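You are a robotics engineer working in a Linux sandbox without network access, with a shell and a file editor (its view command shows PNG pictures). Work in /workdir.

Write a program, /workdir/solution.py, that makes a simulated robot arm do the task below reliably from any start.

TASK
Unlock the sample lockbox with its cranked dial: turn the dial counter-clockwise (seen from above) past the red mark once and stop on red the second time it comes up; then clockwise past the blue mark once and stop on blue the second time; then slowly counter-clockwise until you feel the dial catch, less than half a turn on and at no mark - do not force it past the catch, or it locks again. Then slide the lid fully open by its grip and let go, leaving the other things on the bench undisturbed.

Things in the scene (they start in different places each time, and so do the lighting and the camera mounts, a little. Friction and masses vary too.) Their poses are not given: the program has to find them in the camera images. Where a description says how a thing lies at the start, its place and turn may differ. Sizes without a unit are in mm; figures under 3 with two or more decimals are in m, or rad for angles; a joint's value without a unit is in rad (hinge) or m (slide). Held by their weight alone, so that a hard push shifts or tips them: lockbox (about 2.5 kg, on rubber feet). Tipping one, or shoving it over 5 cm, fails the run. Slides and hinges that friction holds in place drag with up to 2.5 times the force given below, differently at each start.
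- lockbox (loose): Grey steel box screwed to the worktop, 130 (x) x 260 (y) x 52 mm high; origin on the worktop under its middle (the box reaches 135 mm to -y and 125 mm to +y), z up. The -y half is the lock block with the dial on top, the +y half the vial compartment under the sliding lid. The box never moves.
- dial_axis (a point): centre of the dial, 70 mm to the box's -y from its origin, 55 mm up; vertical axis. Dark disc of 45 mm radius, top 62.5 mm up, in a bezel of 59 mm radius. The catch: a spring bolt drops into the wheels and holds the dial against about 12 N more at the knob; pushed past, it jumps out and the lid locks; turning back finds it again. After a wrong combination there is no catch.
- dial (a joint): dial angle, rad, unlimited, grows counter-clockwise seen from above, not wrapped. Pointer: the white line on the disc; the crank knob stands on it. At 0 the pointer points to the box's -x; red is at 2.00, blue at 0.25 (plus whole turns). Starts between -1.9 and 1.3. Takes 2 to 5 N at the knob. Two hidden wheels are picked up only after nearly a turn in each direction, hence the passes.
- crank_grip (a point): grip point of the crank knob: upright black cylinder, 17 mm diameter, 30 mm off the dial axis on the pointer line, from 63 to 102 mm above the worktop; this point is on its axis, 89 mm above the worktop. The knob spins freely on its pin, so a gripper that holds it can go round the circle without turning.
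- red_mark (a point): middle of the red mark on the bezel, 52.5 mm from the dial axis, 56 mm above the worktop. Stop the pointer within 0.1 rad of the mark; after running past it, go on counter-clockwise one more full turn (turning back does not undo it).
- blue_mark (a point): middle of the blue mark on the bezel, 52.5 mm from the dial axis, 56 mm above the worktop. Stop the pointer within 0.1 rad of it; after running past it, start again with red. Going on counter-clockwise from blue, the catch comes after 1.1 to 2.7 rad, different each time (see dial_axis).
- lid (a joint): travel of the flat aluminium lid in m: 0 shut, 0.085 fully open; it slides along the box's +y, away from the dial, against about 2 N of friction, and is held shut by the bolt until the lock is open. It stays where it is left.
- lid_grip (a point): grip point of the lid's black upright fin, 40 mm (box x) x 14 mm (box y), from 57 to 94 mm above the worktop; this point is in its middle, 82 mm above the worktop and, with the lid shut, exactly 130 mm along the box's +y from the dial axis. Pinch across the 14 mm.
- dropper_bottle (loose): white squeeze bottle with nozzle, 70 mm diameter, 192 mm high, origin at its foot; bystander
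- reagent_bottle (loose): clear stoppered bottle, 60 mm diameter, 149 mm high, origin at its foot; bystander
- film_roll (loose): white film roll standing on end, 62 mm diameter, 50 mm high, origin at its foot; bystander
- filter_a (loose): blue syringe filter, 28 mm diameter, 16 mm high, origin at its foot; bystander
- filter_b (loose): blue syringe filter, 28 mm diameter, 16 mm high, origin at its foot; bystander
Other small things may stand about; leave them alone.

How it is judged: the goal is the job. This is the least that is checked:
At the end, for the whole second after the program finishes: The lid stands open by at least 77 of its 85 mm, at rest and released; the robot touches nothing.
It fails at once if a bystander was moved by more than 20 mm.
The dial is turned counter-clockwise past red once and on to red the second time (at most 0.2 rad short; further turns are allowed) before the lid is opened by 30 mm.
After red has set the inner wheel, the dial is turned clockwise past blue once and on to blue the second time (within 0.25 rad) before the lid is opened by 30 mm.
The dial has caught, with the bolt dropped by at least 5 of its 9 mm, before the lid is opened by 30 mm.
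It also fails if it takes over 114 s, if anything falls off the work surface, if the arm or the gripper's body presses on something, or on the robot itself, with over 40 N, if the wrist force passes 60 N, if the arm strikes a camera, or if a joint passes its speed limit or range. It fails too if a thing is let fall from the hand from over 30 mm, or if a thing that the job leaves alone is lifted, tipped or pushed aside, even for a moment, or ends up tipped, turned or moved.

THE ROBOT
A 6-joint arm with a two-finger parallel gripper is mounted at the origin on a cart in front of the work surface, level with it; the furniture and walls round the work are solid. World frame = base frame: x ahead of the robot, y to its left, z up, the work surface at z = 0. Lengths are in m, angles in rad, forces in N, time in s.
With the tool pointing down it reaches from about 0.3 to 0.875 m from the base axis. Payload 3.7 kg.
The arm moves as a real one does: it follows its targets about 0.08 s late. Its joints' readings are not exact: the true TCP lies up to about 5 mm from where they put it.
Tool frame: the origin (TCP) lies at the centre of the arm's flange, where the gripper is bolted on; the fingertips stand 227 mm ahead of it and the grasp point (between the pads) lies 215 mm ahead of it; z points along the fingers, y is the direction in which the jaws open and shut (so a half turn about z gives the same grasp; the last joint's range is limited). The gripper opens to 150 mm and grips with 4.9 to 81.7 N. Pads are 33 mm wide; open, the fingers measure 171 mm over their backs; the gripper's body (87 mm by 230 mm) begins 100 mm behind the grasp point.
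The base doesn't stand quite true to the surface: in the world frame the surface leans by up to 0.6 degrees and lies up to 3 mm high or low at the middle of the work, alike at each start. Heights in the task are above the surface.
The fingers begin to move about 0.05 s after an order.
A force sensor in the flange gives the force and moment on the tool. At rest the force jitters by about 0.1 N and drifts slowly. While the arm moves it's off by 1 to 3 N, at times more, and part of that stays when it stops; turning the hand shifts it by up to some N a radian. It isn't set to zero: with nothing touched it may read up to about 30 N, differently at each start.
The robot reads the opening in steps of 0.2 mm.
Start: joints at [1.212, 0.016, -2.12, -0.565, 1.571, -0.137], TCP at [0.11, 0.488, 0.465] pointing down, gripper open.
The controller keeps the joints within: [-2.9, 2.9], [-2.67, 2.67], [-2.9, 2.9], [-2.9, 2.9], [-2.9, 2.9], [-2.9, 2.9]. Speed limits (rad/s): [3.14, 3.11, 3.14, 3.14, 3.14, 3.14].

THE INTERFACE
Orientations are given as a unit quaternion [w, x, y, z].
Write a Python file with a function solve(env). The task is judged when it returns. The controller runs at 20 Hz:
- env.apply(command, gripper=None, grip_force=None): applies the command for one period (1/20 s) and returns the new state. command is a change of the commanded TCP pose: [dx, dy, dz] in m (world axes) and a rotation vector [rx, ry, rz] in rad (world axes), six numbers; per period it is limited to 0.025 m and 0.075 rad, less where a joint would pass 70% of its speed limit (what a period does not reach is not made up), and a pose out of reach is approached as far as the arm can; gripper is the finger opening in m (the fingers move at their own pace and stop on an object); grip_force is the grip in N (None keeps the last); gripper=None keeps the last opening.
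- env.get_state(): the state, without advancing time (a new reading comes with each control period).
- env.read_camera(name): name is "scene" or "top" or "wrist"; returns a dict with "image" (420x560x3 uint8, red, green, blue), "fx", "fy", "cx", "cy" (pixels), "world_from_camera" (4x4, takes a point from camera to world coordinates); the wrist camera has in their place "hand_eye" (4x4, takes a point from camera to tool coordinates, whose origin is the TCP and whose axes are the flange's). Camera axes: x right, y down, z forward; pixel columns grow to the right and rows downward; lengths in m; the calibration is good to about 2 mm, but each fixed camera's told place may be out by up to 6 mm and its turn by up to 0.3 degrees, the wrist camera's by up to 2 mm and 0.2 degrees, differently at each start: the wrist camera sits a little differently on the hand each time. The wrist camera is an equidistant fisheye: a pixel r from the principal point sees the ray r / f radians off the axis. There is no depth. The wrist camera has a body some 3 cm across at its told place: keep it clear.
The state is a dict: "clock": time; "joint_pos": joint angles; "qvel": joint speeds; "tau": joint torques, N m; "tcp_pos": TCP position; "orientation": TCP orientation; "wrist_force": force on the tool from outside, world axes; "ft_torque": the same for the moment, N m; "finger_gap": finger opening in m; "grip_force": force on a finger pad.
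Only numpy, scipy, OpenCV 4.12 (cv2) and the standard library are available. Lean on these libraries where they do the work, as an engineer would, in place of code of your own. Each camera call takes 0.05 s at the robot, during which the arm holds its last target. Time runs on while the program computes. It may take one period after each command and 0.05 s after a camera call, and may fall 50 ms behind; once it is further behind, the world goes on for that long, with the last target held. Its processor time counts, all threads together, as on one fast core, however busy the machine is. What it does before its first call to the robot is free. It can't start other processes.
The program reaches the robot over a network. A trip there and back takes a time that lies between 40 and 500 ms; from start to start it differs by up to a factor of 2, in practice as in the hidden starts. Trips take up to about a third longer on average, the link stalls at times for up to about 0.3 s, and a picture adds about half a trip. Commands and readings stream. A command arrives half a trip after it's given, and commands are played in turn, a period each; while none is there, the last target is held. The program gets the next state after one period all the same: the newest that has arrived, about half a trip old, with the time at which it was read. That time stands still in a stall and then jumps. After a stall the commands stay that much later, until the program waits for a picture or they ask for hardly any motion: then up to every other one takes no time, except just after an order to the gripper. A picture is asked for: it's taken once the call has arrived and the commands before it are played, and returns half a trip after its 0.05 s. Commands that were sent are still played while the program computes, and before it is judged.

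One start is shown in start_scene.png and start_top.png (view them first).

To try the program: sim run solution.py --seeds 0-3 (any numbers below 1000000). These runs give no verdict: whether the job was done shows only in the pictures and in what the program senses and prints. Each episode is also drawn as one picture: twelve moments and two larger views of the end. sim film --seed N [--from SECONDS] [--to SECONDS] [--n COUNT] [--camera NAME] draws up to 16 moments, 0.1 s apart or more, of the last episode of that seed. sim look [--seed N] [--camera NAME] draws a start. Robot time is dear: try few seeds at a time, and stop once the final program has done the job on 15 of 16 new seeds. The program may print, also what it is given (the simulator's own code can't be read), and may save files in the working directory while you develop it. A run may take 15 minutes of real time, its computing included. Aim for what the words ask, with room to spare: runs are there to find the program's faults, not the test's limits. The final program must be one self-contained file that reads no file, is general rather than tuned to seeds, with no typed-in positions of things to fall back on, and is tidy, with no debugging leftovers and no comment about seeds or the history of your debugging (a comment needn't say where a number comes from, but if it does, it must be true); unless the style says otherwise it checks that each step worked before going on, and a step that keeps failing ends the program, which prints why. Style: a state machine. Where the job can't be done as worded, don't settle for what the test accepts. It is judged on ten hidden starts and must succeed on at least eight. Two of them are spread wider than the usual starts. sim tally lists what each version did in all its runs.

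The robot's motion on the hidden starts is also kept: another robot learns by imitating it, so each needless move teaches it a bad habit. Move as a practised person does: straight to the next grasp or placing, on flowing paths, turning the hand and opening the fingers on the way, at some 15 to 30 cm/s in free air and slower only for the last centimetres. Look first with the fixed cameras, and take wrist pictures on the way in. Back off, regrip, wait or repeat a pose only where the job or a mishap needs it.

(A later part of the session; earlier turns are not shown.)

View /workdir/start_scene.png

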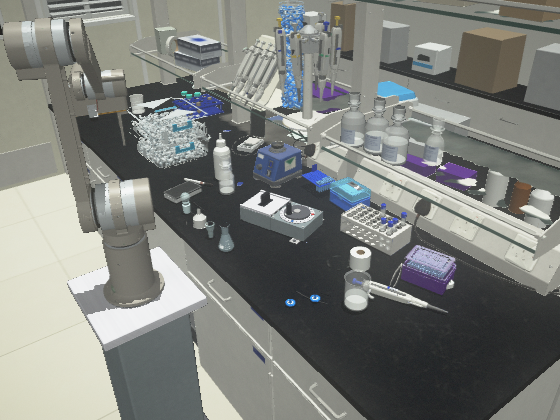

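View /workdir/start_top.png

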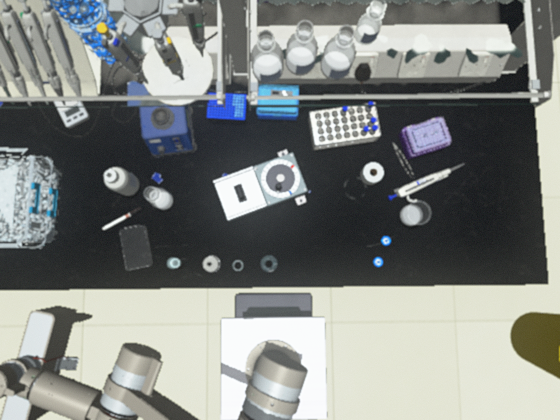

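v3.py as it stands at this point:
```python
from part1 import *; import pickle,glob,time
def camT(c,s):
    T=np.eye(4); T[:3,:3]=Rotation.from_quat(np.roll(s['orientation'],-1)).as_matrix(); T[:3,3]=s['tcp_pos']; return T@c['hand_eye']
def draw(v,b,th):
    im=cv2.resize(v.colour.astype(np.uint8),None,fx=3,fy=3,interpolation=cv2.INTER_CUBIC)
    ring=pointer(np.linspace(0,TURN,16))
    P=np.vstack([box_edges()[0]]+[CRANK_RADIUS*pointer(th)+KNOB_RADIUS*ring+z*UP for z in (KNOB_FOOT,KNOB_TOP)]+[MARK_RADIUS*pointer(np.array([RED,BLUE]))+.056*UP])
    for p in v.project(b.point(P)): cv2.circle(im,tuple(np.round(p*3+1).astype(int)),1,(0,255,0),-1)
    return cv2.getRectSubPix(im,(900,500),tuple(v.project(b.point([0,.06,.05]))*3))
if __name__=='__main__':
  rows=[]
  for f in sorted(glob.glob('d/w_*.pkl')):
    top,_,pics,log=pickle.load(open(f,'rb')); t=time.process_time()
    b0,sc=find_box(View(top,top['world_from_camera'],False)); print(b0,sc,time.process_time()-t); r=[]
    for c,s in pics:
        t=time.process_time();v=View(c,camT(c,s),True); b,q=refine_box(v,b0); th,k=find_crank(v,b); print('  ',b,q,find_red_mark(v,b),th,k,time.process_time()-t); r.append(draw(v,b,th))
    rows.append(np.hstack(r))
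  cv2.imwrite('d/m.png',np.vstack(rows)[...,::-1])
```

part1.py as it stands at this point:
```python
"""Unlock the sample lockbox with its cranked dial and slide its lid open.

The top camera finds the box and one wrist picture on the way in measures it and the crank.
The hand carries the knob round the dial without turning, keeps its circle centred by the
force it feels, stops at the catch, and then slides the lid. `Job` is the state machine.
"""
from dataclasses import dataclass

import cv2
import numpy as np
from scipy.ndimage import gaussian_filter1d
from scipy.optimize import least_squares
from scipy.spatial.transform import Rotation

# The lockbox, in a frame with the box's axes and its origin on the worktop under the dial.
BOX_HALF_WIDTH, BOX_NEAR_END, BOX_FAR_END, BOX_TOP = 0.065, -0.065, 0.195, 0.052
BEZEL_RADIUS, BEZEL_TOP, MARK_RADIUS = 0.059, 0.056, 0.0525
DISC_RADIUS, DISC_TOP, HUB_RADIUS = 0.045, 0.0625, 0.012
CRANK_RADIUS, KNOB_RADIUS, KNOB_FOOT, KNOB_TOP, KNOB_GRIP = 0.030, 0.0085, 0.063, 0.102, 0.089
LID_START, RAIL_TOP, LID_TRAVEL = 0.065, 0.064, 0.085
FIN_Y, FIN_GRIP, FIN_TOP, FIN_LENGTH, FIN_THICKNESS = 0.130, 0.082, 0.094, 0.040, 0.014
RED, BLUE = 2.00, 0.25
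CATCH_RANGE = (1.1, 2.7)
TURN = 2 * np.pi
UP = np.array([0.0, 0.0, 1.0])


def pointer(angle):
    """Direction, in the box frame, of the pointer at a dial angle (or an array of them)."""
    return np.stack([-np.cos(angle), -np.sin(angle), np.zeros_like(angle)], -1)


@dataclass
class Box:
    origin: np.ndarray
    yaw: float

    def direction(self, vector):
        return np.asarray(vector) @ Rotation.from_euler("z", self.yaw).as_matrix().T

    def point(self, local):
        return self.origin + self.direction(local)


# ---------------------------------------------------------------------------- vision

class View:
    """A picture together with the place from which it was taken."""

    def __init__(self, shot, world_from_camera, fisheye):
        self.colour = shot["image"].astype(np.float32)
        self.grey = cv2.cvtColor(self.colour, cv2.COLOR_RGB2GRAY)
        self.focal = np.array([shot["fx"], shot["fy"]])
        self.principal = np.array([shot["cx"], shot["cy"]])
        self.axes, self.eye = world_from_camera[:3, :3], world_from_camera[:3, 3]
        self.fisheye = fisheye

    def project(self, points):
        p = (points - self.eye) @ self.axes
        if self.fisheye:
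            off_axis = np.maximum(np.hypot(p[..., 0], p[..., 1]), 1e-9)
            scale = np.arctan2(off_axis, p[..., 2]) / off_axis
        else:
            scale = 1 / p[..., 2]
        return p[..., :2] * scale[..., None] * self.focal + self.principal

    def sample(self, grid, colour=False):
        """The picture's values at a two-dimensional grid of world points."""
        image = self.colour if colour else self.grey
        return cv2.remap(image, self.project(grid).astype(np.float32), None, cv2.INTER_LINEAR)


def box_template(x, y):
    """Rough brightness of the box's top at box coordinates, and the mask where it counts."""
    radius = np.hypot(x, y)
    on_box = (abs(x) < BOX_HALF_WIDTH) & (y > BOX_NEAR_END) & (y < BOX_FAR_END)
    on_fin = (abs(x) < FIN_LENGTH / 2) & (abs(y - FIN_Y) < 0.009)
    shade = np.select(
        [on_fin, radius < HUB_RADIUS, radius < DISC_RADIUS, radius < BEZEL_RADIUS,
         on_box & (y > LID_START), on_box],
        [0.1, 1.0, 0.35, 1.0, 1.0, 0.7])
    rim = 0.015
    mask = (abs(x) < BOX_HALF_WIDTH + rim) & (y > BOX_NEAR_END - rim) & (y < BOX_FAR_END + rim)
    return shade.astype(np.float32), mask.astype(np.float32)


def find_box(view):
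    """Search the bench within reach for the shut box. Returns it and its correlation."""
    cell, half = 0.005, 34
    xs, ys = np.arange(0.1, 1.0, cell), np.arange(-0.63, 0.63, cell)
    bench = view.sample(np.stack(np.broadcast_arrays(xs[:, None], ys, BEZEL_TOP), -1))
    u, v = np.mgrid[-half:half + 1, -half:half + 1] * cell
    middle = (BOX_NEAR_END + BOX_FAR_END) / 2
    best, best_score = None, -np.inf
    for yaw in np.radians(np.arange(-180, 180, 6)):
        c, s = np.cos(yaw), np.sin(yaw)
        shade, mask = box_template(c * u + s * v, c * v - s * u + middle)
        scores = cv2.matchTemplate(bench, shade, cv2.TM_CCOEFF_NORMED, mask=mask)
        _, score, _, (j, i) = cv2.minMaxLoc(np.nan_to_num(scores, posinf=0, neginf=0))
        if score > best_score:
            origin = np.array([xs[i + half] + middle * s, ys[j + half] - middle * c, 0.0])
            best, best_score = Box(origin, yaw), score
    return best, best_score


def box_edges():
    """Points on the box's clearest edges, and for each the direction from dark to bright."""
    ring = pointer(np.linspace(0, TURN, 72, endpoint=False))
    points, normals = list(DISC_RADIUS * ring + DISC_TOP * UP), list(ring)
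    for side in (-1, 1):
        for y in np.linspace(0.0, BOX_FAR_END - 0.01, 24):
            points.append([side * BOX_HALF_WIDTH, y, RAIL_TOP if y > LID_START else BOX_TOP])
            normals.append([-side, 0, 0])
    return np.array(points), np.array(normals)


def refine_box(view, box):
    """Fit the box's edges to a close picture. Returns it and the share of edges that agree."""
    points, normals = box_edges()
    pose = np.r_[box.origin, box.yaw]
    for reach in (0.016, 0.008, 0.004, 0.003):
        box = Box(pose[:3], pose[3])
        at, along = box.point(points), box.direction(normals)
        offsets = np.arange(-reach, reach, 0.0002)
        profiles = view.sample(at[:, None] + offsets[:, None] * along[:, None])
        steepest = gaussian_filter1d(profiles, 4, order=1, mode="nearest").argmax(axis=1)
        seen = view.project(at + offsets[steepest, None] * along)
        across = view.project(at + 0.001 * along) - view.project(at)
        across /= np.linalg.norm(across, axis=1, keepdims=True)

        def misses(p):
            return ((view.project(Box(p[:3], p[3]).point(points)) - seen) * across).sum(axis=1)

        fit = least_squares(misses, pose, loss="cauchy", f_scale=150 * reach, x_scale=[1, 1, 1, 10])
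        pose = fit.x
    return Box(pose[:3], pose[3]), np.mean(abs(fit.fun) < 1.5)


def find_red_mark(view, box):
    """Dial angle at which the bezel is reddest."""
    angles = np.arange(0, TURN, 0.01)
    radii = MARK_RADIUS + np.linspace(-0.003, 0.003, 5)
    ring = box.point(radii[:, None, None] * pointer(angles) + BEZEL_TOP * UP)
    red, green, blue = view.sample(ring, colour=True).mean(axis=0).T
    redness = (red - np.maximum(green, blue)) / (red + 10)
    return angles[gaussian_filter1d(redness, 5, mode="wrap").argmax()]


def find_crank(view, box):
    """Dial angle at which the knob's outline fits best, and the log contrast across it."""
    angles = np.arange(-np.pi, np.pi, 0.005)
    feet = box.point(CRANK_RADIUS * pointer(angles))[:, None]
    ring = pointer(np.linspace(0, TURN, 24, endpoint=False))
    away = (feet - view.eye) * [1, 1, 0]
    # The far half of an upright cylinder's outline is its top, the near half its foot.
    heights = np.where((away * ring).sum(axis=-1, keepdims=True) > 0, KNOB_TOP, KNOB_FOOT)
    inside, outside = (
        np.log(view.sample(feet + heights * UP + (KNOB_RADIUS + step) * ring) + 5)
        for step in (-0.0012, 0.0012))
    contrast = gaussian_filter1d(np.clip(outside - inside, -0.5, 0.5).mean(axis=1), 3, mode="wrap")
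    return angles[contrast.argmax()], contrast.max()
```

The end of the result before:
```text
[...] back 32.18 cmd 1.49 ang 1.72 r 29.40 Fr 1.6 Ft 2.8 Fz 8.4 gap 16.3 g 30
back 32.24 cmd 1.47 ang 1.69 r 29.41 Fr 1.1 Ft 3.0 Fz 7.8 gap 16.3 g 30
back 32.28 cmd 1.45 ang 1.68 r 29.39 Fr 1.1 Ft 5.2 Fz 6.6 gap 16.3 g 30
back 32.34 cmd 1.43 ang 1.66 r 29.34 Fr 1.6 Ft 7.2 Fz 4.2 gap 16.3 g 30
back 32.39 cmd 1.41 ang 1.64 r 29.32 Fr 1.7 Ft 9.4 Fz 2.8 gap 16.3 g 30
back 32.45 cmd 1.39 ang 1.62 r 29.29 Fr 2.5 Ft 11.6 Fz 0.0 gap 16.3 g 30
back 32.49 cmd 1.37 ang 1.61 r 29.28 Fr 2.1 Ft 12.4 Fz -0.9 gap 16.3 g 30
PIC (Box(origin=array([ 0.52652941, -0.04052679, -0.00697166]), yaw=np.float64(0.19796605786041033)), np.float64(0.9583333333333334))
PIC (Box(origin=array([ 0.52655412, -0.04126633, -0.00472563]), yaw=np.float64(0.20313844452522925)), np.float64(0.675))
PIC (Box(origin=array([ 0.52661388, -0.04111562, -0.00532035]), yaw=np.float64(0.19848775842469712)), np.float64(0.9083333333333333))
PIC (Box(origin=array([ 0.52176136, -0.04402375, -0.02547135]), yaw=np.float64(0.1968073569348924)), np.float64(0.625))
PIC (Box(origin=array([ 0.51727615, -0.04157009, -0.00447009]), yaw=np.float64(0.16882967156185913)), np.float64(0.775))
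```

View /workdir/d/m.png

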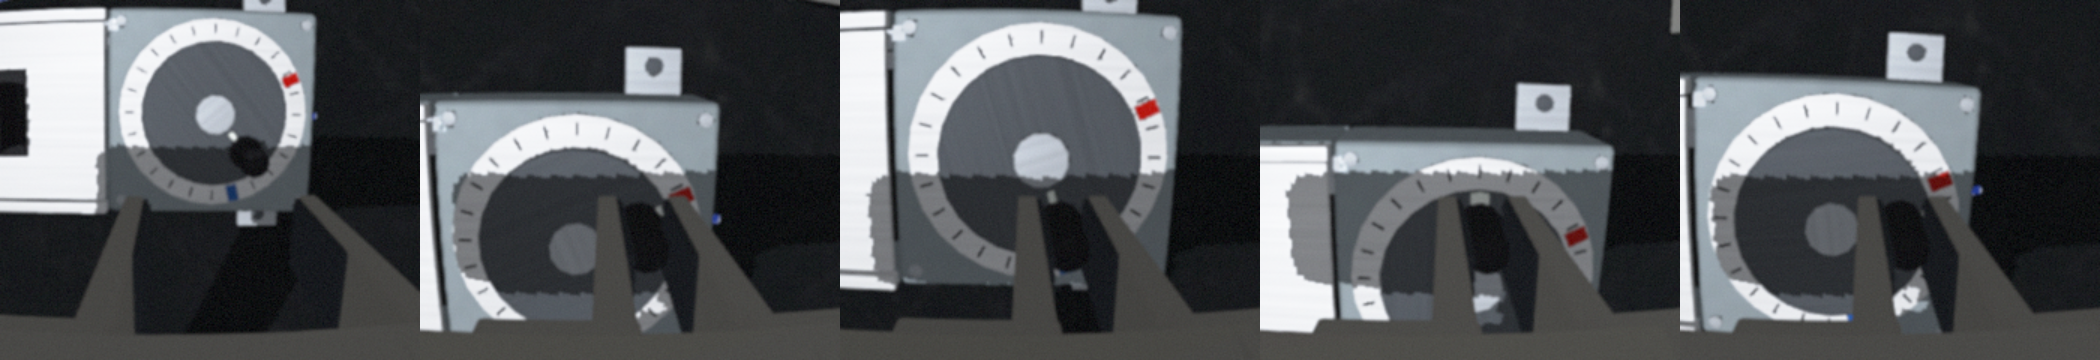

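```bash
cd /workdir; head -4 a1.py > a3.py; cat >> a3.py <<'E'
from v3 import camT
ims=[]
for c_,s in pics:
    v=View(c_,camT(c_,s),True)
    xs=np.arange(.1,-.05,-.0004); ys=np.arange(.07,-.08,-.0004)
    col=[]
    for z in (.056,.102):
        im=v.sample(b.point(np.stack(np.broadcast_arrays(xs[:,None],ys,z+.002),-1)),True); im=(255*(im/255)**.6).astype(np.uint8)
        if z<.1: cv2.circle(im,(175,250),147,(0,255,0),1)
        else:
            l=Rotation.from_euler('z',-b.yaw).apply(s['tcp_pos']-b.origin); cv2.circle(im,(round((.07-l[1])/.0004),round((.1-l[0])/.0004)),21,(0,255,0),1)
        col.append(im)
    ims.append(np.vstack(col))
cv2.imwrite('d/m.png',np.hstack(ims)[...,::-1])
np.set_printoptions(suppress=True,precision=2)
for t,p,s in log[85::12]:
    R=Rotation.from_quat(np.roll(s['orientation'],-1))
    print(t,round(s['clock'],1),(s['tcp_pos']-c)*1e3,R.apply([0,0,215])[:2],s['wrist_force']-f0,s['ft_torque']-log[88][2]['ft_torque'])
E
python3 a3.py
```

View /workdir/d/m.png

```text
zero 5.1 [-18.29 -23.54   0.27] [0.21 0.05] [ 0.42  0.36 -0.31] [-0.01  0.01 -0.01]
close 5.7 [-18.44 -23.47   0.73] [0.41 0.11] [ 1.09  3.41 -0.08] [ 0.84 -0.11 -0.  ]
red 6.2 [-18.43 -23.46   0.75] [0.45 0.19] [ 0.86 -0.01  0.33] [ 0.01 -0.11 -0.  ]
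red 6.9 [-18.33 -23.49   0.76] [0.44 0.16] [-1.14  1.37 -0.  ] [0.3  0.33 0.  ]
red 7.5 [-13.96 -26.23   0.73] [0.42 0.02] [-0.48  1.87  1.2 ] [ 0.45  0.24 -0.01]
red 8.1 [ -3.18 -29.93   0.72] [0.45 0.21] [-0.8   4.69  3.74] [1.03 0.31 0.  ]
red 8.7 [ 14.65 -26.29   0.78] [ 0.4  -0.03] [-3.85  3.05  6.37] [0.87 0.96 0.01]
red 9.3 [29.18 -7.88  0.95] [ 0.38 -0.63] [-4.53 -0.61  8.24] [-0.02  1.19 -0.02]
red 9.8 [24.22 18.4   1.14] [ 0.73 -0.94] [ 4.15 -1.86  6.43] [-0.38 -0.72 -0.  ]
red 10.5 [-5.08 29.88  1.  ] [ 0.71 -0.18] [4.26 2.   5.39] [ 0.33 -0.78 -0.01]
red 11.1 [-27.83  10.24   0.62] [0.39 0.24] [-4.32  5.5  13.25] [1.26 1.22 0.01]
red 11.7 [-25.03 -15.69   0.63] [0.27 0.05] [-3.22  3.39  7.12] [ 0.76  0.9  -0.  ]
red 12.3 [ -6.68 -28.56   0.67] [ 0.22 -0.29] [-4.58  1.61  6.34] [0.34 1.06 0.01]
red 12.9 [  7.95 -28.83   0.72] [ 0.28 -0.1 ] [-4.11  2.48  7.56] [0.63 1.13 0.  ]
red 13.5 [ 15.25 -25.79   0.76] [ 0.25 -0.26] [-6.09  1.76  8.48] [ 0.43  1.38 -0.01]
red 14.1 [ 17.24 -24.52   0.78] [ 0.25 -0.3 ] [-5.59  1.55  8.38] [ 0.36  1.36 -0.02]
blue 15.0 [ 17.3  -24.48   0.78] [ 0.25 -0.3 ] [-5.65  1.39  8.52] [ 0.36  1.35 -0.  ]
blue 15.6 [  9.36 -28.17   0.77] [ 0.53 -0.16] [2.65 0.99 6.5 ] [ 0.36 -0.36 -0.02]
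blue 16.2 [-17.89 -23.65   0.64] [ 0.44 -0.19] [4.66 0.35 4.43] [ 0.2  -0.76 -0.02]
blue 16.8 [-26.63  14.62   0.89] [ 0.33 -0.46] [ 4.09 -4.37 -2.13] [-0.98 -0.88 -0.01]
blue 17.4 [18.56 24.6   1.  ] [ 0.45 -0.42] [-4.94 -3.83  9.12] [-0.91  1.33 -0.  ]
blue 18.0 [ 22.5  -19.71   0.97] [0.9  0.63] [5.38 1.03 5.46] [ 0.13 -1.19 -0.01]
blue 18.6 [-11.44 -27.06   0.68] [ 0.43 -0.24] [ 3.25 -2.64  6.4 ] [-0.65 -0.61 -0.03]
blue 19.2 [-24.78 -15.76   0.58] [ 0.29 -0.4 ] [-0.2  -4.79  8.05] [-1.14  0.13 -0.02]
catch 20.1 [-26.17 -13.31   0.56] [ 0.25 -0.4 ] [-1.27 -3.73  9.62] [-0.9   0.56 -0.03]
catch 20.7 [-23.02 -18.19   0.58] [ 0.18 -0.07] [-4.85 -0.89  8.26] [-0.35  1.4  -0.02]
catch 21.3 [-17.7  -23.23   0.61] [ 0.18 -0.22] [-5.54 -1.82  7.88] [-0.58  1.27 -0.01]
catch 21.9 [-11.36 -26.84   0.66] [ 0.2  -0.31] [-3.76 -3.05  7.43] [-0.8   1.01 -0.02]
catch 22.5 [ -5.79 -28.61   0.7 ] [ 0.25 -0.34] [-2.69 -2.51  6.24] [-0.79  0.72 -0.03]
catch 23.1 [  1.09 -29.65   0.74] [ 0.34 -0.06] [-1.94 -1.19  6.09] [-0.25  0.54 -0.  ]
catch 23.7 [  8.42 -28.44   0.89] [0.69 0.43] [ 2.68 -0.42  2.38] [ 0.02 -0.69 -0.  ]
catch 24.3 [ 14.54 -25.75   0.65] [ 0.19 -0.05] [-7.19 -0.29 12.33] [ 0.06  1.96 -0.01]
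catch 24.9 [ 19.25 -22.43   0.47] [-0.28 -0.72] [-17.4   -2.17  19.92] [-0.5   4.12 -0.04]
catch 25.5 [ 24.57 -16.09   0.75] [0.26 0.22] [-7.46  2.55 13.72] [0.72 1.94 0.  ]
catch 26.1 [27.64 -9.96  0.73] [0.16 0.05] [-10.22   1.16  16.78] [ 0.36  2.61 -0.01]
catch 26.7 [29.21 -3.45  0.75] [ 0.08 -0.32] [-12.    -1.08  16.23] [-0.19  2.94 -0.03]
back 27.8 [28.97  7.77  0.65] [-0.04 -0.98] [-13.43  -4.56  22.24] [-1.11  3.38 -0.03]
back 28.4 [29.04  6.01  0.73] [ 0.06 -0.42] [-13.24   0.31  18.82] [ 0.06  3.37 -0.02]
back 29.0 [29.45  1.37  0.74] [ 0.08 -0.15] [-11.65   1.89  18.  ] [ 0.45  3.09 -0.04]
back 29.6 [29.03 -5.25  0.72] [0.15 0.21] [-13.09   4.83  16.69] [ 1.05  3.17 -0.01]
back 30.1 [ 27.36 -11.31   0.6 ] [0.26 0.61] [-10.04   6.36  21.36] [ 1.48  2.55 -0.01]
back 30.8 [ 23.49 -17.75   0.71] [0.51 0.72] [-3.34  5.84 15.68] [ 1.28  0.98 -0.01]
back 31.4 [ 18.3  -23.03   0.74] [0.54 0.44] [-0.26  3.35 12.1 ] [ 0.72  0.24 -0.01]
back 31.8 [ 13.73 -26.02   0.69] [0.38 0.04] [-0.29  1.36 11.93] [ 0.29  0.3  -0.01]
back 32.6 [  5.85 -28.59   0.95] [0.91 0.31] [12.36  0.5   0.2 ] [ 0.02 -2.72 -0.  ]
```

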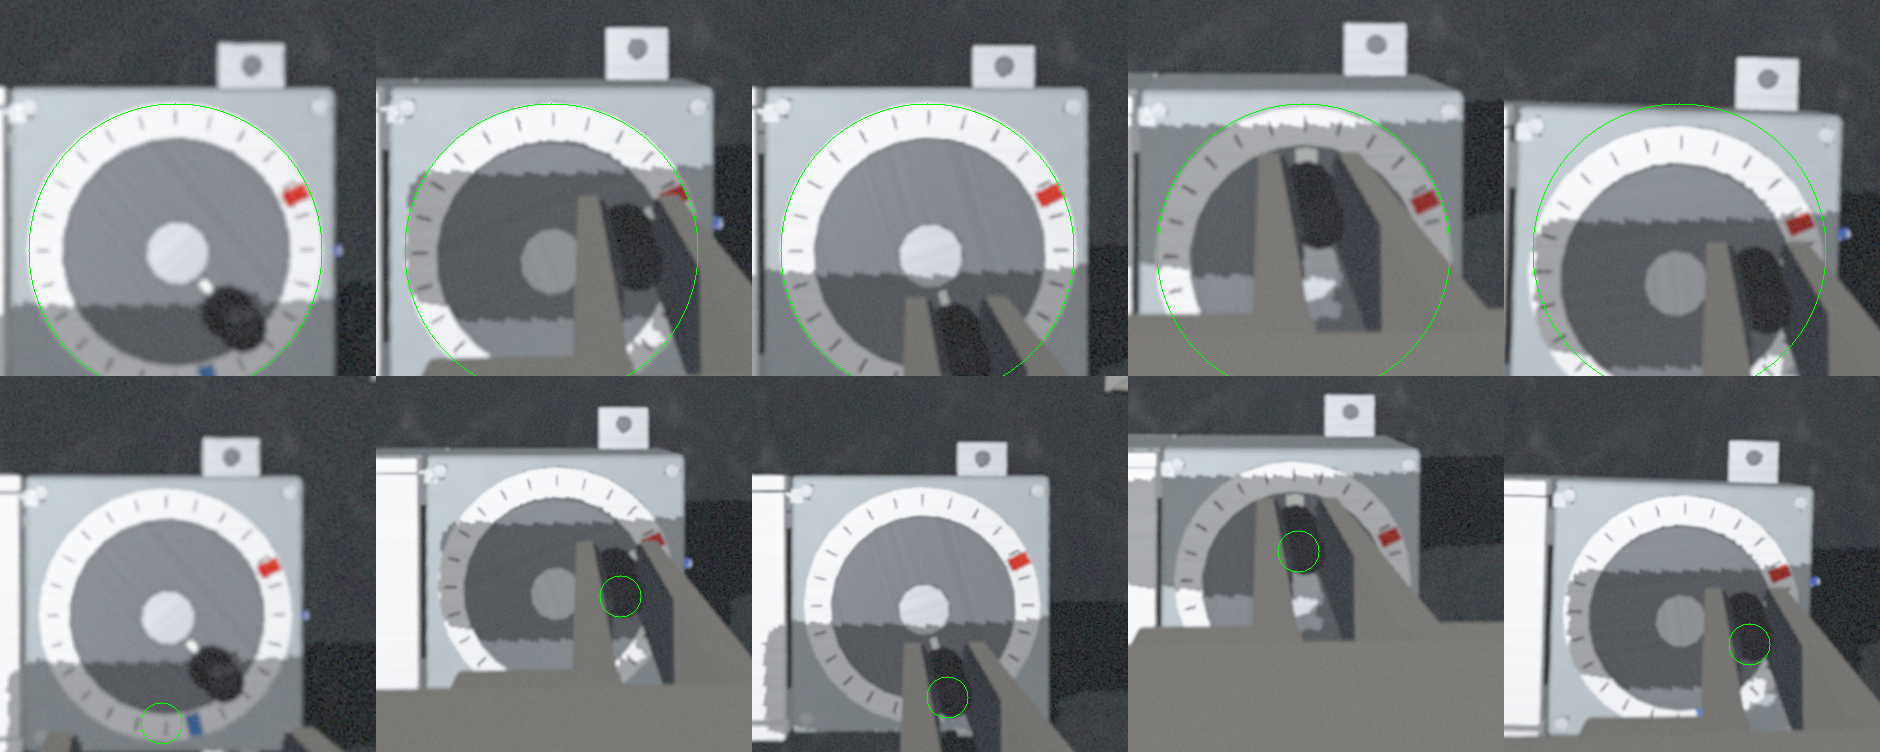

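```bash
cd /workdir; cat > a4.py <<'E'
from part1 import *; import pickle
o=pickle.load(open('d/p_45136.pkl','rb'))
T=View(o['top'],o['top']['world_from_camera'],False); S=View(o['scene'],o['scene']['world_from_camera'],False)
t=cv2.resize(o['top']['image'][:300],None,fx=3,fy=3,interpolation=cv2.INTER_CUBIC); s=cv2.resize(o['scene']['image'][:320],None,fx=3,fy=3,interpolation=cv2.INTER_CUBIC)
col=T.grey[70:115,450:480].mean(1); print(col.round())
for z,c in ((.1,(255,0,0)),(.2,(0,255,0)),(.3,(255,255,0)),(.4,(255,0,255))):
    for u in range(100,520,20):
        d=T.axes@np.r_[(np.array([u,86.5-(u-280)*.019])-T.principal)/T.focal,1]; p=T.eye+d*(z-T.eye[2])/d[2]
        cv2.circle(s,tuple((S.project(p)*3+1).astype(int)),3,c,-1);cv2.circle(t,tuple((T.project(p)*3+1).astype(int)),3,c,-1)
    print(z,p)
cv2.imwrite('d/m.png',np.vstack([t,s])[...,::-1])
E
python3 a4.py
```

View /workdir/d/m.png

```text
[173. 146. 112. 106. 109. 108.  92.  59.  39.  38.  40.  39.  40.  43.
  46.  46.  39.  61. 122. 167. 182. 186. 169. 116.  51.  25.  29.  34.
  53.  65.  54.  34.  28.  29.  28.  29.  29.  30.  30.  31.  29.  30.
  31.  31.  30.]
0.1 [ 0.82799973 -0.68362486  0.1       ]
0.2 [ 0.7884069 -0.630232   0.2      ]
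0.3 [ 0.74881407 -0.57683914  0.3       ]
0.4 [ 0.70922124 -0.52344628  0.4       ]
```

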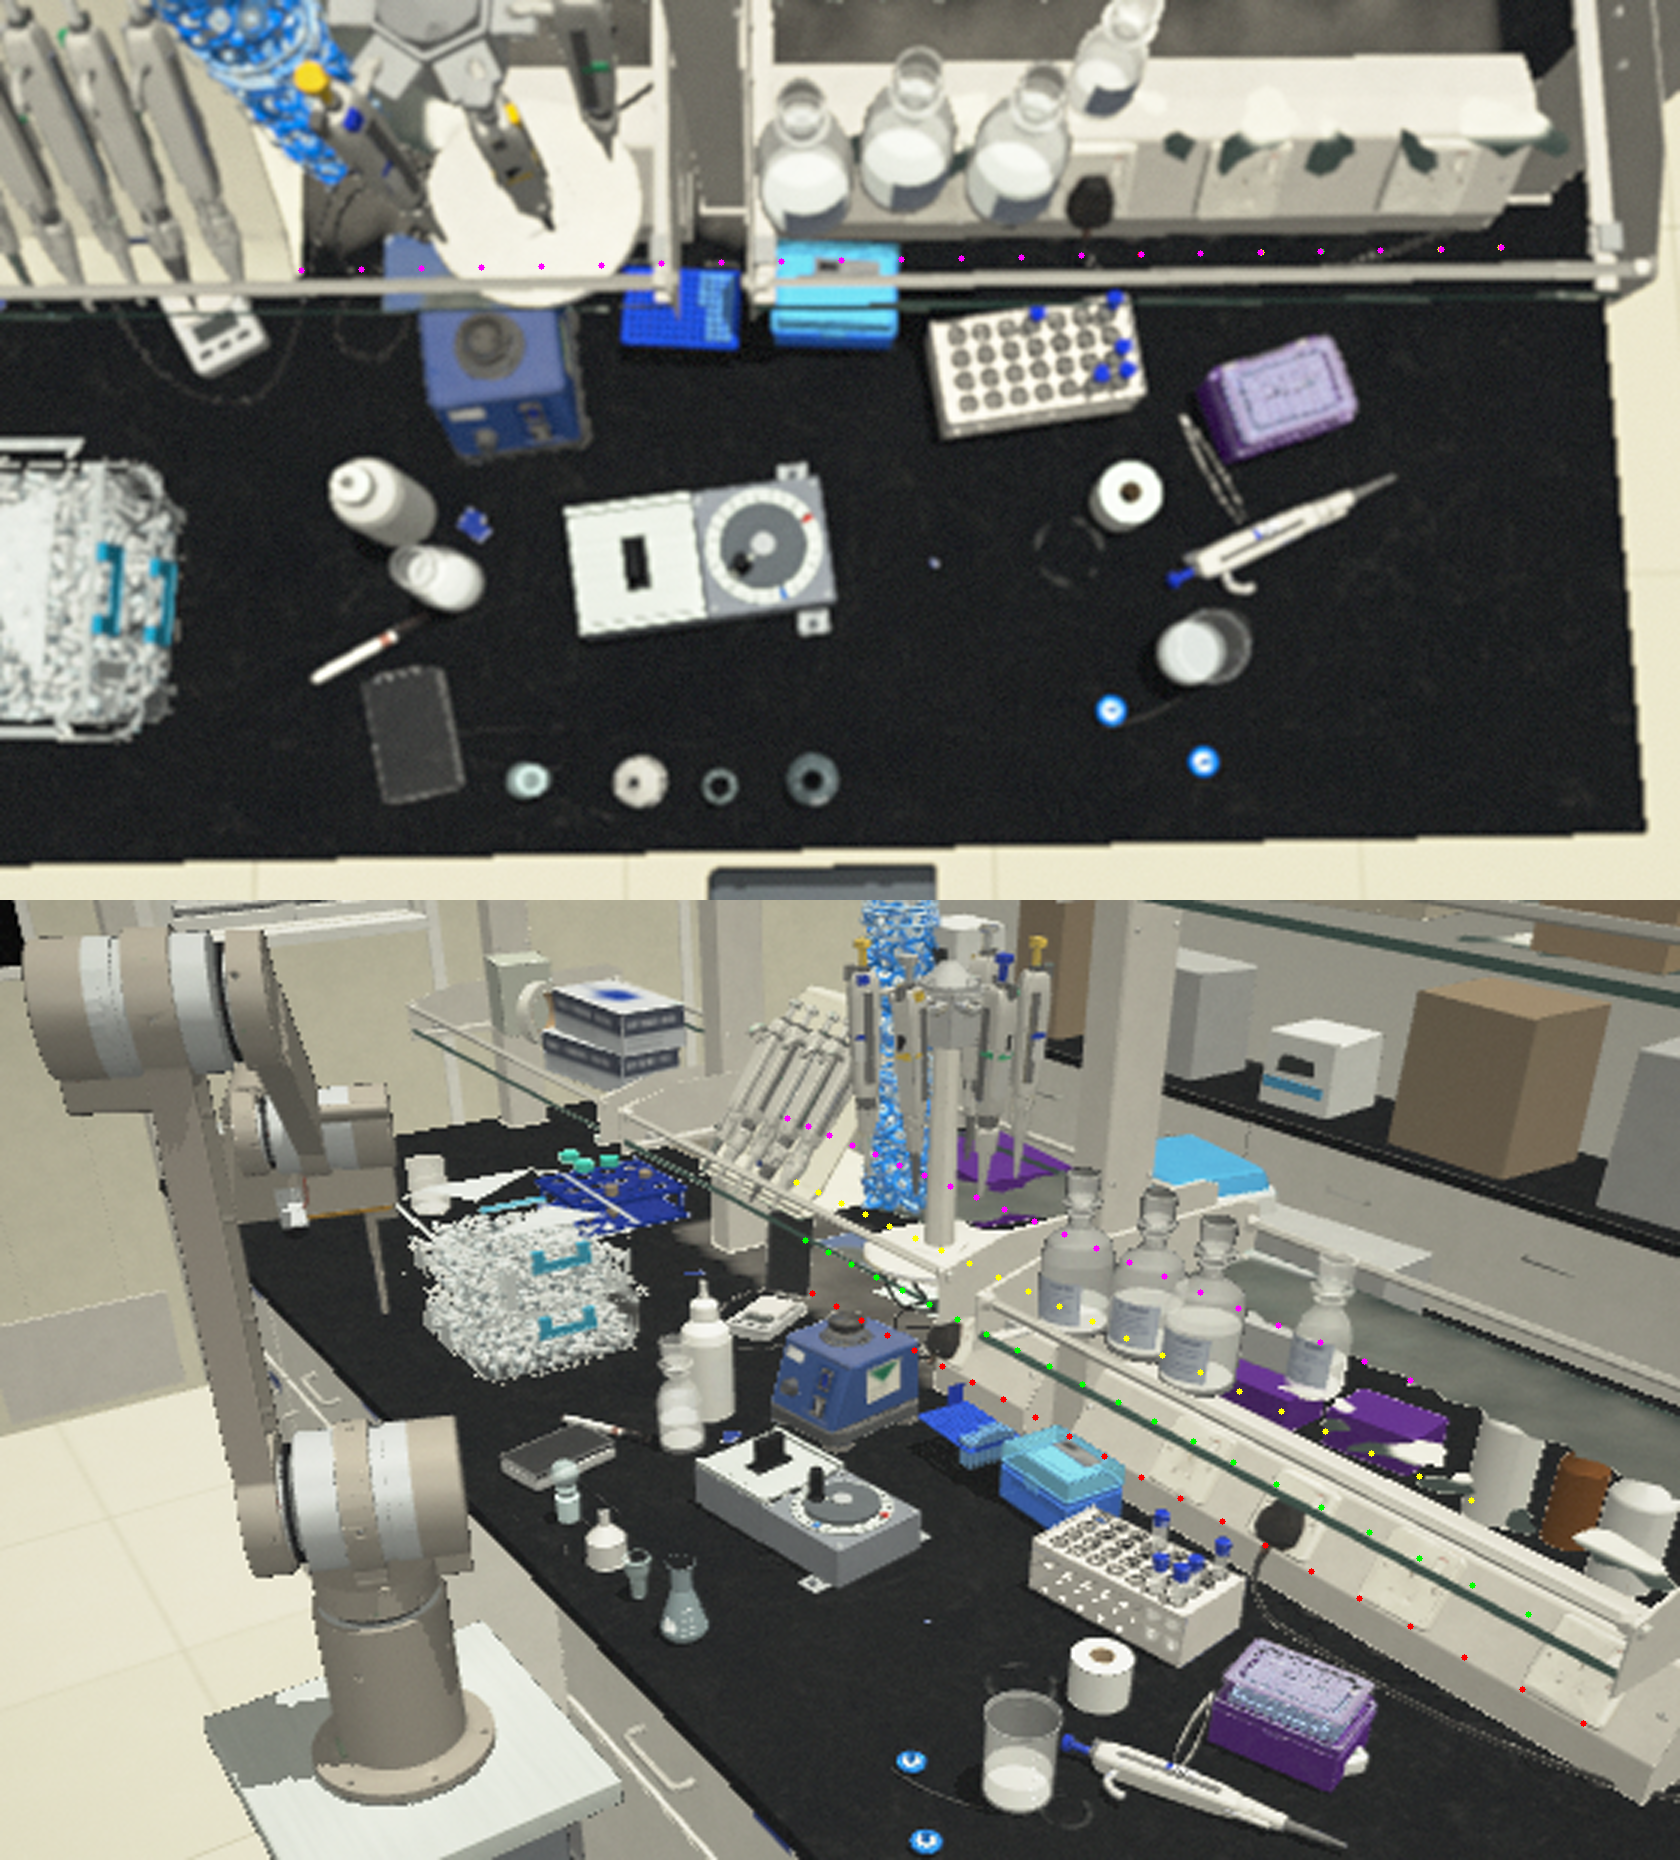

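```bash
cd /workdir; sed -i 's/^FIN_Y, FIN_GRIP, FIN_TOP, FIN_LENGTH, FIN_THICKNESS = 0.130, 0.082, /FIN_Y, FIN_TOP, FIN_LENGTH, FIN_THICKNESS = 0.130, /; s/^from dataclasses import dataclass/from collections import Counter\nfrom dataclasses import dataclass\nfrom enum import Enum, auto/; s/^from scipy.ndimage/from scipy.interpolate import BPoly\nfrom scipy.ndimage/' part1.py
cat part1.py - > solution.py <<'E'


def find_lid_travel(view, box):
    """How far the lid stands open, from where its bright far end meets the dark bench."""
    xs, ys = np.linspace(-0.045, 0.045, 19), BOX_FAR_END + np.arange(-0.015, 0.1, 0.0005)
    strips = view.sample(box.point(np.stack(np.broadcast_arrays(xs[:, None], ys, LID_TOP), -1)))
    slopes = gaussian_filter1d(np.log(strips + 30), 2, order=1, mode="nearest")
    return ys[slopes.mean(axis=0).argmin()] - BOX_FAR_END


# ---------------------------------------------------------------------------- motion

PERIOD = 0.05
GRASP_OFFSET = np.array([0.0, 0.0, 0.215])
OPENING, GRIP_FORCE = 0.05, 35.0


def ramp(distance, speed, ramp_time):
    """Distance covered after each period of a move that speeds up and slows down smoothly."""
    duration = max(abs(distance) / speed + ramp_time, 2 * ramp_time)
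    count = int(np.ceil(duration / PERIOD))
    times = (np.arange(count) + 0.5) * duration / count
    rates = 1 - np.cos(np.pi * np.minimum(np.minimum(times, duration - times) / ramp_time, 1))
    return distance * np.cumsum(rates) / rates.sum()


class Hand:
    """The robot, commanded by the pose of its grasp point."""

    def __init__(self, env):
        self.env = env
        self.state = env.get_state()
        self.target, self.target_attitude = self.position, self.attitude
        self.force_zero = self.state["wrist_force"]

    @property
    def attitude(self):
        return Rotation.from_quat(np.roll(self.state["orientation"], -1))

    @property
    def position(self):
        return self.state["tcp_pos"] + self.attitude.apply(GRASP_OFFSET)

    @property
    def force(self):
        return self.state["wrist_force"] - self.force_zero

    def step(self, target, attitude=None, opening=None):
        """Command one period. Returns whether a new reading has come in."""
        attitude = self.target_attitude if attitude is None else attitude
        swing = attitude.apply(GRASP_OFFSET) - self.target_attitude.apply(GRASP_OFFSET)
        turn = (attitude * self.target_attitude.inv()).as_rotvec()
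        clock = self.state["clock"]
        self.state = self.env.apply(np.r_[target - self.target - swing, turn], opening, GRIP_FORCE)
        self.target, self.target_attitude = target, attitude
        return self.state["clock"] > clock

    def move(self, *points, attitude=None, opening=None, speed=0.28, ramp_time=0.45):
        """Follow the Bezier curve with these control points, turning the hand on the way."""
        curve = BPoly(np.array([self.target, *points])[:, None], [0, 1])
        knots = np.linspace(0, 1, 200)
        lengths = np.r_[0, np.cumsum(np.linalg.norm(np.diff(curve(knots), axis=0), axis=1) + 1e-9)]
        start = self.target_attitude
        turn = np.zeros(3) if attitude is None else (attitude * start.inv()).as_rotvec()
        for length in ramp(lengths[-1], speed, ramp_time):
            self.step(curve(np.interp(length, lengths, knots)),
                      Rotation.from_rotvec(turn * length / lengths[-1]) * start, opening)
            opening = None

    def wait_until(self, condition, timeout=2.0):
        """Hold the target until the condition is met. Returns whether it was."""
        for _ in range(int(timeout / PERIOD)):
            if condition():
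                return True
            self.step(self.target)
        return False

    def settle(self, tolerance):
        """Wait until the hand has reached its target in the plane of the bench."""
        return self.wait_until(lambda: np.hypot(*(self.position - self.target)[:2]) < tolerance)

    def holds(self, width):
        firm = self.state["grip_force"] > GRIP_FORCE / 2
        return firm and abs(self.state["finger_gap"] - width) < 0.003

    def pinch(self, width):
        """Close on a thing of this width, zeroing the force sensor just before the pads touch."""
        untouched = [self.state["wrist_force"]]
        self.step(self.target, opening=0.0)
        for _ in range(int(2.0 / PERIOD)):
            if self.step(self.target) and self.state["finger_gap"] > width + 0.01:
                untouched.append(self.state["wrist_force"])
            if self.holds(width):
                self.force_zero = np.median(untouched[-3:], axis=0)
                return True
        return False

    def release(self):
        """Open the fingers. Returns whether they have come clear."""
        self.step(self.target, opening=OPENING)
        return self.wait_until(lambda: self.state["finger_gap"] > 0.021)

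    def look(self):
        shot = self.env.read_camera("wrist")
        self.state = self.env.get_state()
        world_from_tool = np.eye(4)
        world_from_tool[:3] = np.c_[self.attitude.as_matrix(), self.state["tcp_pos"]]
        return View(shot, world_from_tool @ shot["hand_eye"], fisheye=True)


# ---------------------------------------------------------------------------- the job

LOOK_OFFSET = np.array([-0.045, -0.01, -0.17])  # tool axes; puts the camera over the dial
HOP_HEIGHT = 0.14                # of the grasp point, for the fingertips to clear knob and fin
FIN_GRIP = FIN_TOP + 0.002       # a shallow pinch keeps the gripper's body above the bottles

DIAL_SPEED, SEARCH_SPEED, CREEP_SPEED = 3.0, 0.3, 0.15  # rad/s
DIAL_LAG = 0.025                 # rad by which drag leaves the dial short of the hand's target
SEARCH_LEAD = 0.12               # rad that the target may run ahead of the latest reading
CATCH_PLAY = 0.11                # rad from the middle of the catch to where its wall is felt
CATCH_FORCE = 3.5                # N beyond the dial's drag
STRAIN_LIMIT = 25.0              # N across the knob
PRESS_FORCE = 3.0                # N down on the knob, which helps the box's feet to hold
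RADIAL_YIELD, VERTICAL_YIELD = 1.2e-4, 0.6e-4  # m/s per N

LID_SPEED, LID_CREEP = 0.10, 0.008  # m/s
LID_STOP_FORCE = 3.0             # N beyond the lid's drag
LID_JAM_FORCE = 10.0             # N

MAX_TRIES = 3


class State(Enum):
    LOCATE_BOX = auto()
    MEASURE_DIAL = auto()
    GRIP_KNOB = auto()
    TURN_TO_RED = auto()
    TURN_TO_BLUE = auto()
    FEEL_FOR_CATCH = auto()
    GRIP_LID = auto()
    SLIDE_LID = auto()
    LET_GO = auto()
    DONE = auto()


class Mishap(Exception):
    """A step that did not work, and the state from which to try again."""

    def __init__(self, reason, resume):
        super().__init__(reason)
        self.resume = resume


class Job:
    """Each state is a method of its name that returns the next state or raises a Mishap."""

    def __init__(self, env):
        self.env = env
        self.hand = Hand(env)
        self.box = None
        self.centre = None      # of the circle that the grasp point follows
        self.angle = None       # commanded dial angle, not wrapped
        self.dialled = False    # whether an earlier try has moved the hidden wheels
        self.lid_travel = 0.0

    def run(self):
        state, mishaps = State.LOCATE_BOX, Counter()
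        while state is not State.DONE:
            try:
                state = getattr(self, state.name.lower())()
            except Mishap as mishap:
                mishaps[state] += 1
                print(f"{state.name}: {mishap}")
                if mishaps[state] == MAX_TRIES:
                    print(f"Giving up: {state.name} failed {MAX_TRIES} times.")
                    self.hand.release()
                    return
                state = mishap.resume
        print(f"Done: the lid stands open by {1000 * self.lid_travel:.0f} mm.")

    # Helpers

    def upright(self):
        """The hand pointing down, its jaws along the box and its camera away from the base."""
        yaw = (self.box.yaw + np.pi / 2) % np.pi - np.pi / 2
        return Rotation.from_euler("xz", [np.pi, yaw])

    def above(self, point):
        return np.r_[point[:2], self.box.origin[2] + HOP_HEIGHT]

    def open_fingers(self, state):
        if not self.hand.release():
            raise Mishap("the fingers did not open", state)

    def crank_point(self):
        return self.centre + self.box.direction(CRANK_RADIUS * pointer(self.angle))

    def outward(self):
        """Direction from the dial's axis to the hand, at the latest reading."""
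        spoke = (self.hand.position - self.centre) * [1, 1, 0]
        return spoke / np.linalg.norm(spoke)

    def felt_angle(self):
        """Dial angle at the latest reading."""
        commanded, outward = self.box.direction(pointer(self.angle)), self.outward()
        return self.angle + np.arctan2(np.cross(commanded, outward)[2], commanded @ outward)

    def crank(self, angle):
        """Crank for one period, shifting the circle to ease radial and vertical strain."""
        self.angle = angle
        if not self.hand.step(self.crank_point()):
            return False
        force, outward = self.hand.force, self.outward()
        if not self.hand.holds(2 * KNOB_RADIUS):
            raise Mishap("the knob slipped out of the fingers", State.MEASURE_DIAL)
        if np.hypot(*force[:2]) > STRAIN_LIMIT:
            raise Mishap("the crank resists too hard", State.MEASURE_DIAL)
        self.centre += PERIOD * (RADIAL_YIELD * (force @ outward) * outward
                                 + VERTICAL_YIELD * (force[2] - PRESS_FORCE) * UP)
        return True

    def turn_to(self, goal, ramp_time=0.5):
        for angle in self.angle + ramp(goal - self.angle, DIAL_SPEED, ramp_time):
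            self.crank(angle)
        if not self.hand.wait_until(lambda: abs(self.felt_angle() - goal) < 0.035):
            raise Mishap("the dial did not come to its stop", State.MEASURE_DIAL)

    # States

    def locate_box(self):
        shot = self.env.read_camera("top")
        self.box, score = find_box(View(shot, shot["world_from_camera"], fisheye=False))
        if score < 0.65:
            raise Mishap(f"no lockbox in the top picture (match {score:.2f})", State.LOCATE_BOX)
        return State.MEASURE_DIAL

    def measure_dial(self):
        start, goal = self.hand.target, self.box.origin + self.upright().apply(LOOK_OFFSET)
        if start[2] < self.above(start)[2]:
            self.open_fingers(State.MEASURE_DIAL)
            via = [self.above(start)] * 3
        else:  # swing round the base instead of cutting in towards it
            middle = (start + goal) / 2
            stretch = (np.hypot(*start[:2]) + np.hypot(*goal[:2])) / (2 * np.hypot(*middle[:2]))
            via = [middle * [stretch, stretch, 1]]
        self.hand.move(*via, goal, attitude=self.upright(), opening=OPENING, ramp_time=0.6)
        view = self.hand.look()
        box, agreement = refine_box(view, self.box)
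        if agreement < 0.7 or abs(find_red_mark(view, box) - RED) > 0.06:
            raise Mishap("the wrist picture does not fit the box", State.MEASURE_DIAL)
        self.box = box
        self.angle, contrast = find_crank(view, box)
        if contrast < 0.15:
            raise Mishap("the crank knob is not to be seen", State.MEASURE_DIAL)
        return State.GRIP_KNOB

    def grip_knob(self):
        self.centre = self.box.point(KNOB_GRIP * UP)
        knob = self.crank_point()
        self.hand.move(self.above(knob), self.above(knob), knob, attitude=self.upright(), speed=0.2)
        if not self.hand.pinch(2 * KNOB_RADIUS):
            raise Mishap("the fingers missed the knob", State.MEASURE_DIAL)
        return State.TURN_TO_RED

    def turn_to_red(self):
        # Wheels left in disorder by an earlier try get one more turn to be picked up.
        passes = 2 if self.dialled else 1
        self.dialled = True
        self.turn_to(self.angle + (RED - self.angle) % TURN + passes * TURN + DIAL_LAG)
        return State.TURN_TO_BLUE

    def turn_to_blue(self):
        self.turn_to(self.angle - (self.angle - BLUE) % TURN - TURN - DIAL_LAG)
        return State.FEEL_FOR_CATCH

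    def feel_for_catch(self):
        """The dropping bolt tugs the dial forward; after a little free play it holds it."""
        blue, speed, drags, tug = self.angle, 0.0, [], -np.inf
        for _ in range(int(25.0 / PERIOD)):
            felt = self.felt_angle()
            if felt - blue > CATCH_RANGE[1] + 0.35:
                break
            wanted = np.clip(2 * (blue + CATCH_RANGE[0] - self.angle), SEARCH_SPEED, 0.9)
            if CATCH_PLAY < self.angle - tug < 4 * CATCH_PLAY:
                wanted = CREEP_SPEED
            speed = min(wanted, speed + 0.15)
            # Readings come late and may stall, so the target never runs far ahead of them.
            limit = max(felt + SEARCH_LEAD, blue + CATCH_RANGE[0], self.angle)
            if not self.crank(min(self.angle + speed * PERIOD, limit)) or felt - blue < 0.15:
                continue
            felt = self.felt_angle()
            drags.append(self.hand.force @ np.cross(self.outward(), UP))
            if felt - blue < CATCH_RANGE[0] - 3 * CATCH_PLAY:
                continue
            excess = np.array(drags[-2:]) - np.median(drags[-60:])
            if excess[-1] < -CATCH_FORCE and felt - tug > CATCH_PLAY:
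                tug = felt
            if excess[-1] > CATCH_FORCE and excess[0] > CATCH_FORCE / 2:
                self.turn_to(felt - CATCH_PLAY, ramp_time=0.15)
                return State.GRIP_LID
        raise Mishap("the dial did not catch", State.MEASURE_DIAL)

    def grip_lid(self):
        self.open_fingers(State.GRIP_LID)
        # The cranked circle's centre gives the dial's place in the arm's own readings.
        self.box.origin[:2] = self.centre[:2]
        fin = self.box.point([0, FIN_Y + self.lid_travel, FIN_GRIP])
        # Where the lid slides towards the shelf at the back, the hand leans away from it.
        lean = np.clip(0.65 * (self.box.direction([0, 1, 0])[0] - 0.25), 0, 0.3)
        start, end = self.above(self.hand.target), self.above(fin)
        self.hand.move(start, start, end, end, fin, speed=0.22,
                       attitude=self.upright() * Rotation.from_euler("y", lean))
        if not self.hand.pinch(FIN_THICKNESS):
            raise Mishap("the fingers missed the lid's grip", State.LET_GO)
        return State.SLIDE_LID

    def slide_lid(self):
        """Start gently in case the bolt still holds, and feel for the stop at the far end."""
        along = self.box.direction([0, 1, 0])
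        first = travel = self.lid_travel
        shut, drags = self.hand.target - first * along, []
        for _ in range(int(8.0 / PERIOD)):
            margin = np.clip(LID_TRAVEL - 0.002 - travel, 0, travel - first)
            travel += PERIOD * min(LID_CREEP + 4 * margin, LID_SPEED)
            if not self.hand.step(shut + min(travel, LID_TRAVEL + 0.003) * along):
                continue
            felt = (self.hand.position - shut) @ along
            drags.append(-self.hand.force @ along)
            jammed = len(drags) > 1 and min(drags[-2:]) > LID_JAM_FORCE
            stopped = felt > LID_TRAVEL - 0.004 and drags[-1] - np.median(drags) > LID_STOP_FORCE
            if jammed or stopped or felt > LID_TRAVEL + 0.0015:
                self.hand.move(shut + (felt - 0.0005) * along, ramp_time=0.1)
                return State.LET_GO
        raise Mishap("the lid did not reach its stop", State.LET_GO)

    def let_go(self):
        self.open_fingers(State.LET_GO)
        self.hand.move(self.above(self.hand.target), ramp_time=0.3)
        self.lid_travel = max(find_lid_travel(self.hand.look(), self.box), 0.0)
        if self.lid_travel < 0.02:
            self.lid_travel = 0.0
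            raise Mishap("the lid is still locked", State.MEASURE_DIAL)
        if self.lid_travel < LID_TRAVEL - 0.007:
            raise Mishap(f"the lid is open by only {1000 * self.lid_travel:.0f} mm", State.GRIP_LID)
        return State.DONE


def solve(env):
    cv2.setNumThreads(1)
    Job(env).run()
E
python3 - <<'E'
s=open('solution.py').read()
s=s.replace("LID_START, RAIL_TOP, LID_TRAVEL = 0.065, 0.064,","LID_START, LID_TOP, RAIL_TOP, LID_TRAVEL = 0.065, 0.057, 0.064,")
a=s.index("    def settle("); b=s.index("    def holds(")
s=s[:a]+s[b:]
s=s.replace("""        self.box.origin[:2] = self.centre[:2]
        fin = self.box.point([0, FIN_Y + self.lid_travel, FIN_GRIP])
""","""        dial = np.r_[self.centre[:2], self.box.origin[2]]
        fin = dial + self.box.direction([0, FIN_Y + self.lid_travel, FIN_GRIP])
""")
open('solution.py','w').write(s)
E
cat > tail.py <<'E'

import pickle
def solve(env):
    cv2.setNumThreads(1)
    log=[]; pics=[]; cur=['']
    class P:
        def get_state(s): return env.get_state()
        def apply(s,*a):
            r=env.apply(*a); log.append((cur[0],j.angle,None if j.centre is None else j.centre.copy(),j.hand.force_zero,r)); return r
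        def read_camera(s,n):
            c=env.read_camera(n); pics.append((cur[0],c,env.get_state())); return c
    j=Job(P())
    def wrap(n):
        f=getattr(j,n)
        def g():
            cur[0]=n; r=f(); HOOK(j,n); return r
        setattr(j,n,g)
    for s in State:
        if s is not State.DONE: wrap(s.name.lower())
    try: j.run()
    finally:
        n=f'd/r_{int(j.box.origin[0]*1000)}_{int(j.box.origin[1]*1000)}.pkl'; print(n,j.box)
        pickle.dump((j.box.origin,j.box.yaw,pics,log),open(n,'wb'))
def HOOK(j,n): pass
E
cat > hook1.py <<'E'
def HOOK(j,n):
    h=j.hand
    if n in('turn_to_red','turn_to_blue'): h.look()
    if n=='let_go':
        p=h.target.copy(); h.move(np.r_[p[:2],j.box.origin[2]+FIN_TOP+.012+.007],opening=0.,attitude=j.upright())
        for i in range(12): h.step(h.target)
        f=h.force[2]
        for i in range(80):
            h.step(h.target-.0002*UP)
            if h.force[2]-f>2.5: break
        print('touch err mm',1e3*(h.position[2]-.012-FIN_TOP-j.box.origin[2])); h.move(p)
E
cat solution.py tail.py hook1.py > dev.py; sim run dev.py --seeds 1-2
```

```text
seed 1: ran (51.57 s, 0.23 s of it while the program computed)
  peaks (forces smoothed over 0.04 s; joint_speed as a share of its limit): {'wrist_N': 22.7, 'joint_speed': 0.2}
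  printed:
    FEEL_FOR_CATCH: the dial did not come to its stop
    TURN_TO_RED: the dial did not come to its stop
    MEASURE_DIAL: the wrist picture does not fit the box
    TURN_TO_RED: the dial did not come to its stop
    MEASURE_DIAL: the wrist picture does not fit the box
    MEASURE_DIAL: the wrist picture does not fit the box
    Giving up: MEASURE_DIAL failed 3 times.
    d/r_535_50.pkl Box(origin=array([ 0.53583403,  0.05099665, -0.00620875]), yaw=np.float64(0.13287558071577957))
seed 2: ran (45.78 s, 0.21 s of it while the program computed)
  peaks (forces smoothed over 0.04 s; joint_speed as a share of its limit): {'wrist_N': 22.72, 'joint_speed': 0.23}
  printed:
    FEEL_FOR_CATCH: the dial did not come to its stop
    TURN_TO_BLUE: the dial did not come to its stop
    MEASURE_DIAL: the wrist picture does not fit the box
    MEASURE_DIAL: the wrist picture does not fit the box
    MEASURE_DIAL: the wrist picture does not fit the box
    Giving up: MEASURE_DIAL failed 3 times.
    d/r_505_-154.pkl Box(origin=array([ 0.5058416 , -0.15486942, -0.00873752]), yaw=np.float64(-0.3040557952085322))
seed 1 drawn, picture: /workdir/pics/film_8_1.png
seed 2 drawn, picture: /workdir/pics/film_8_2.png
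2 run
```

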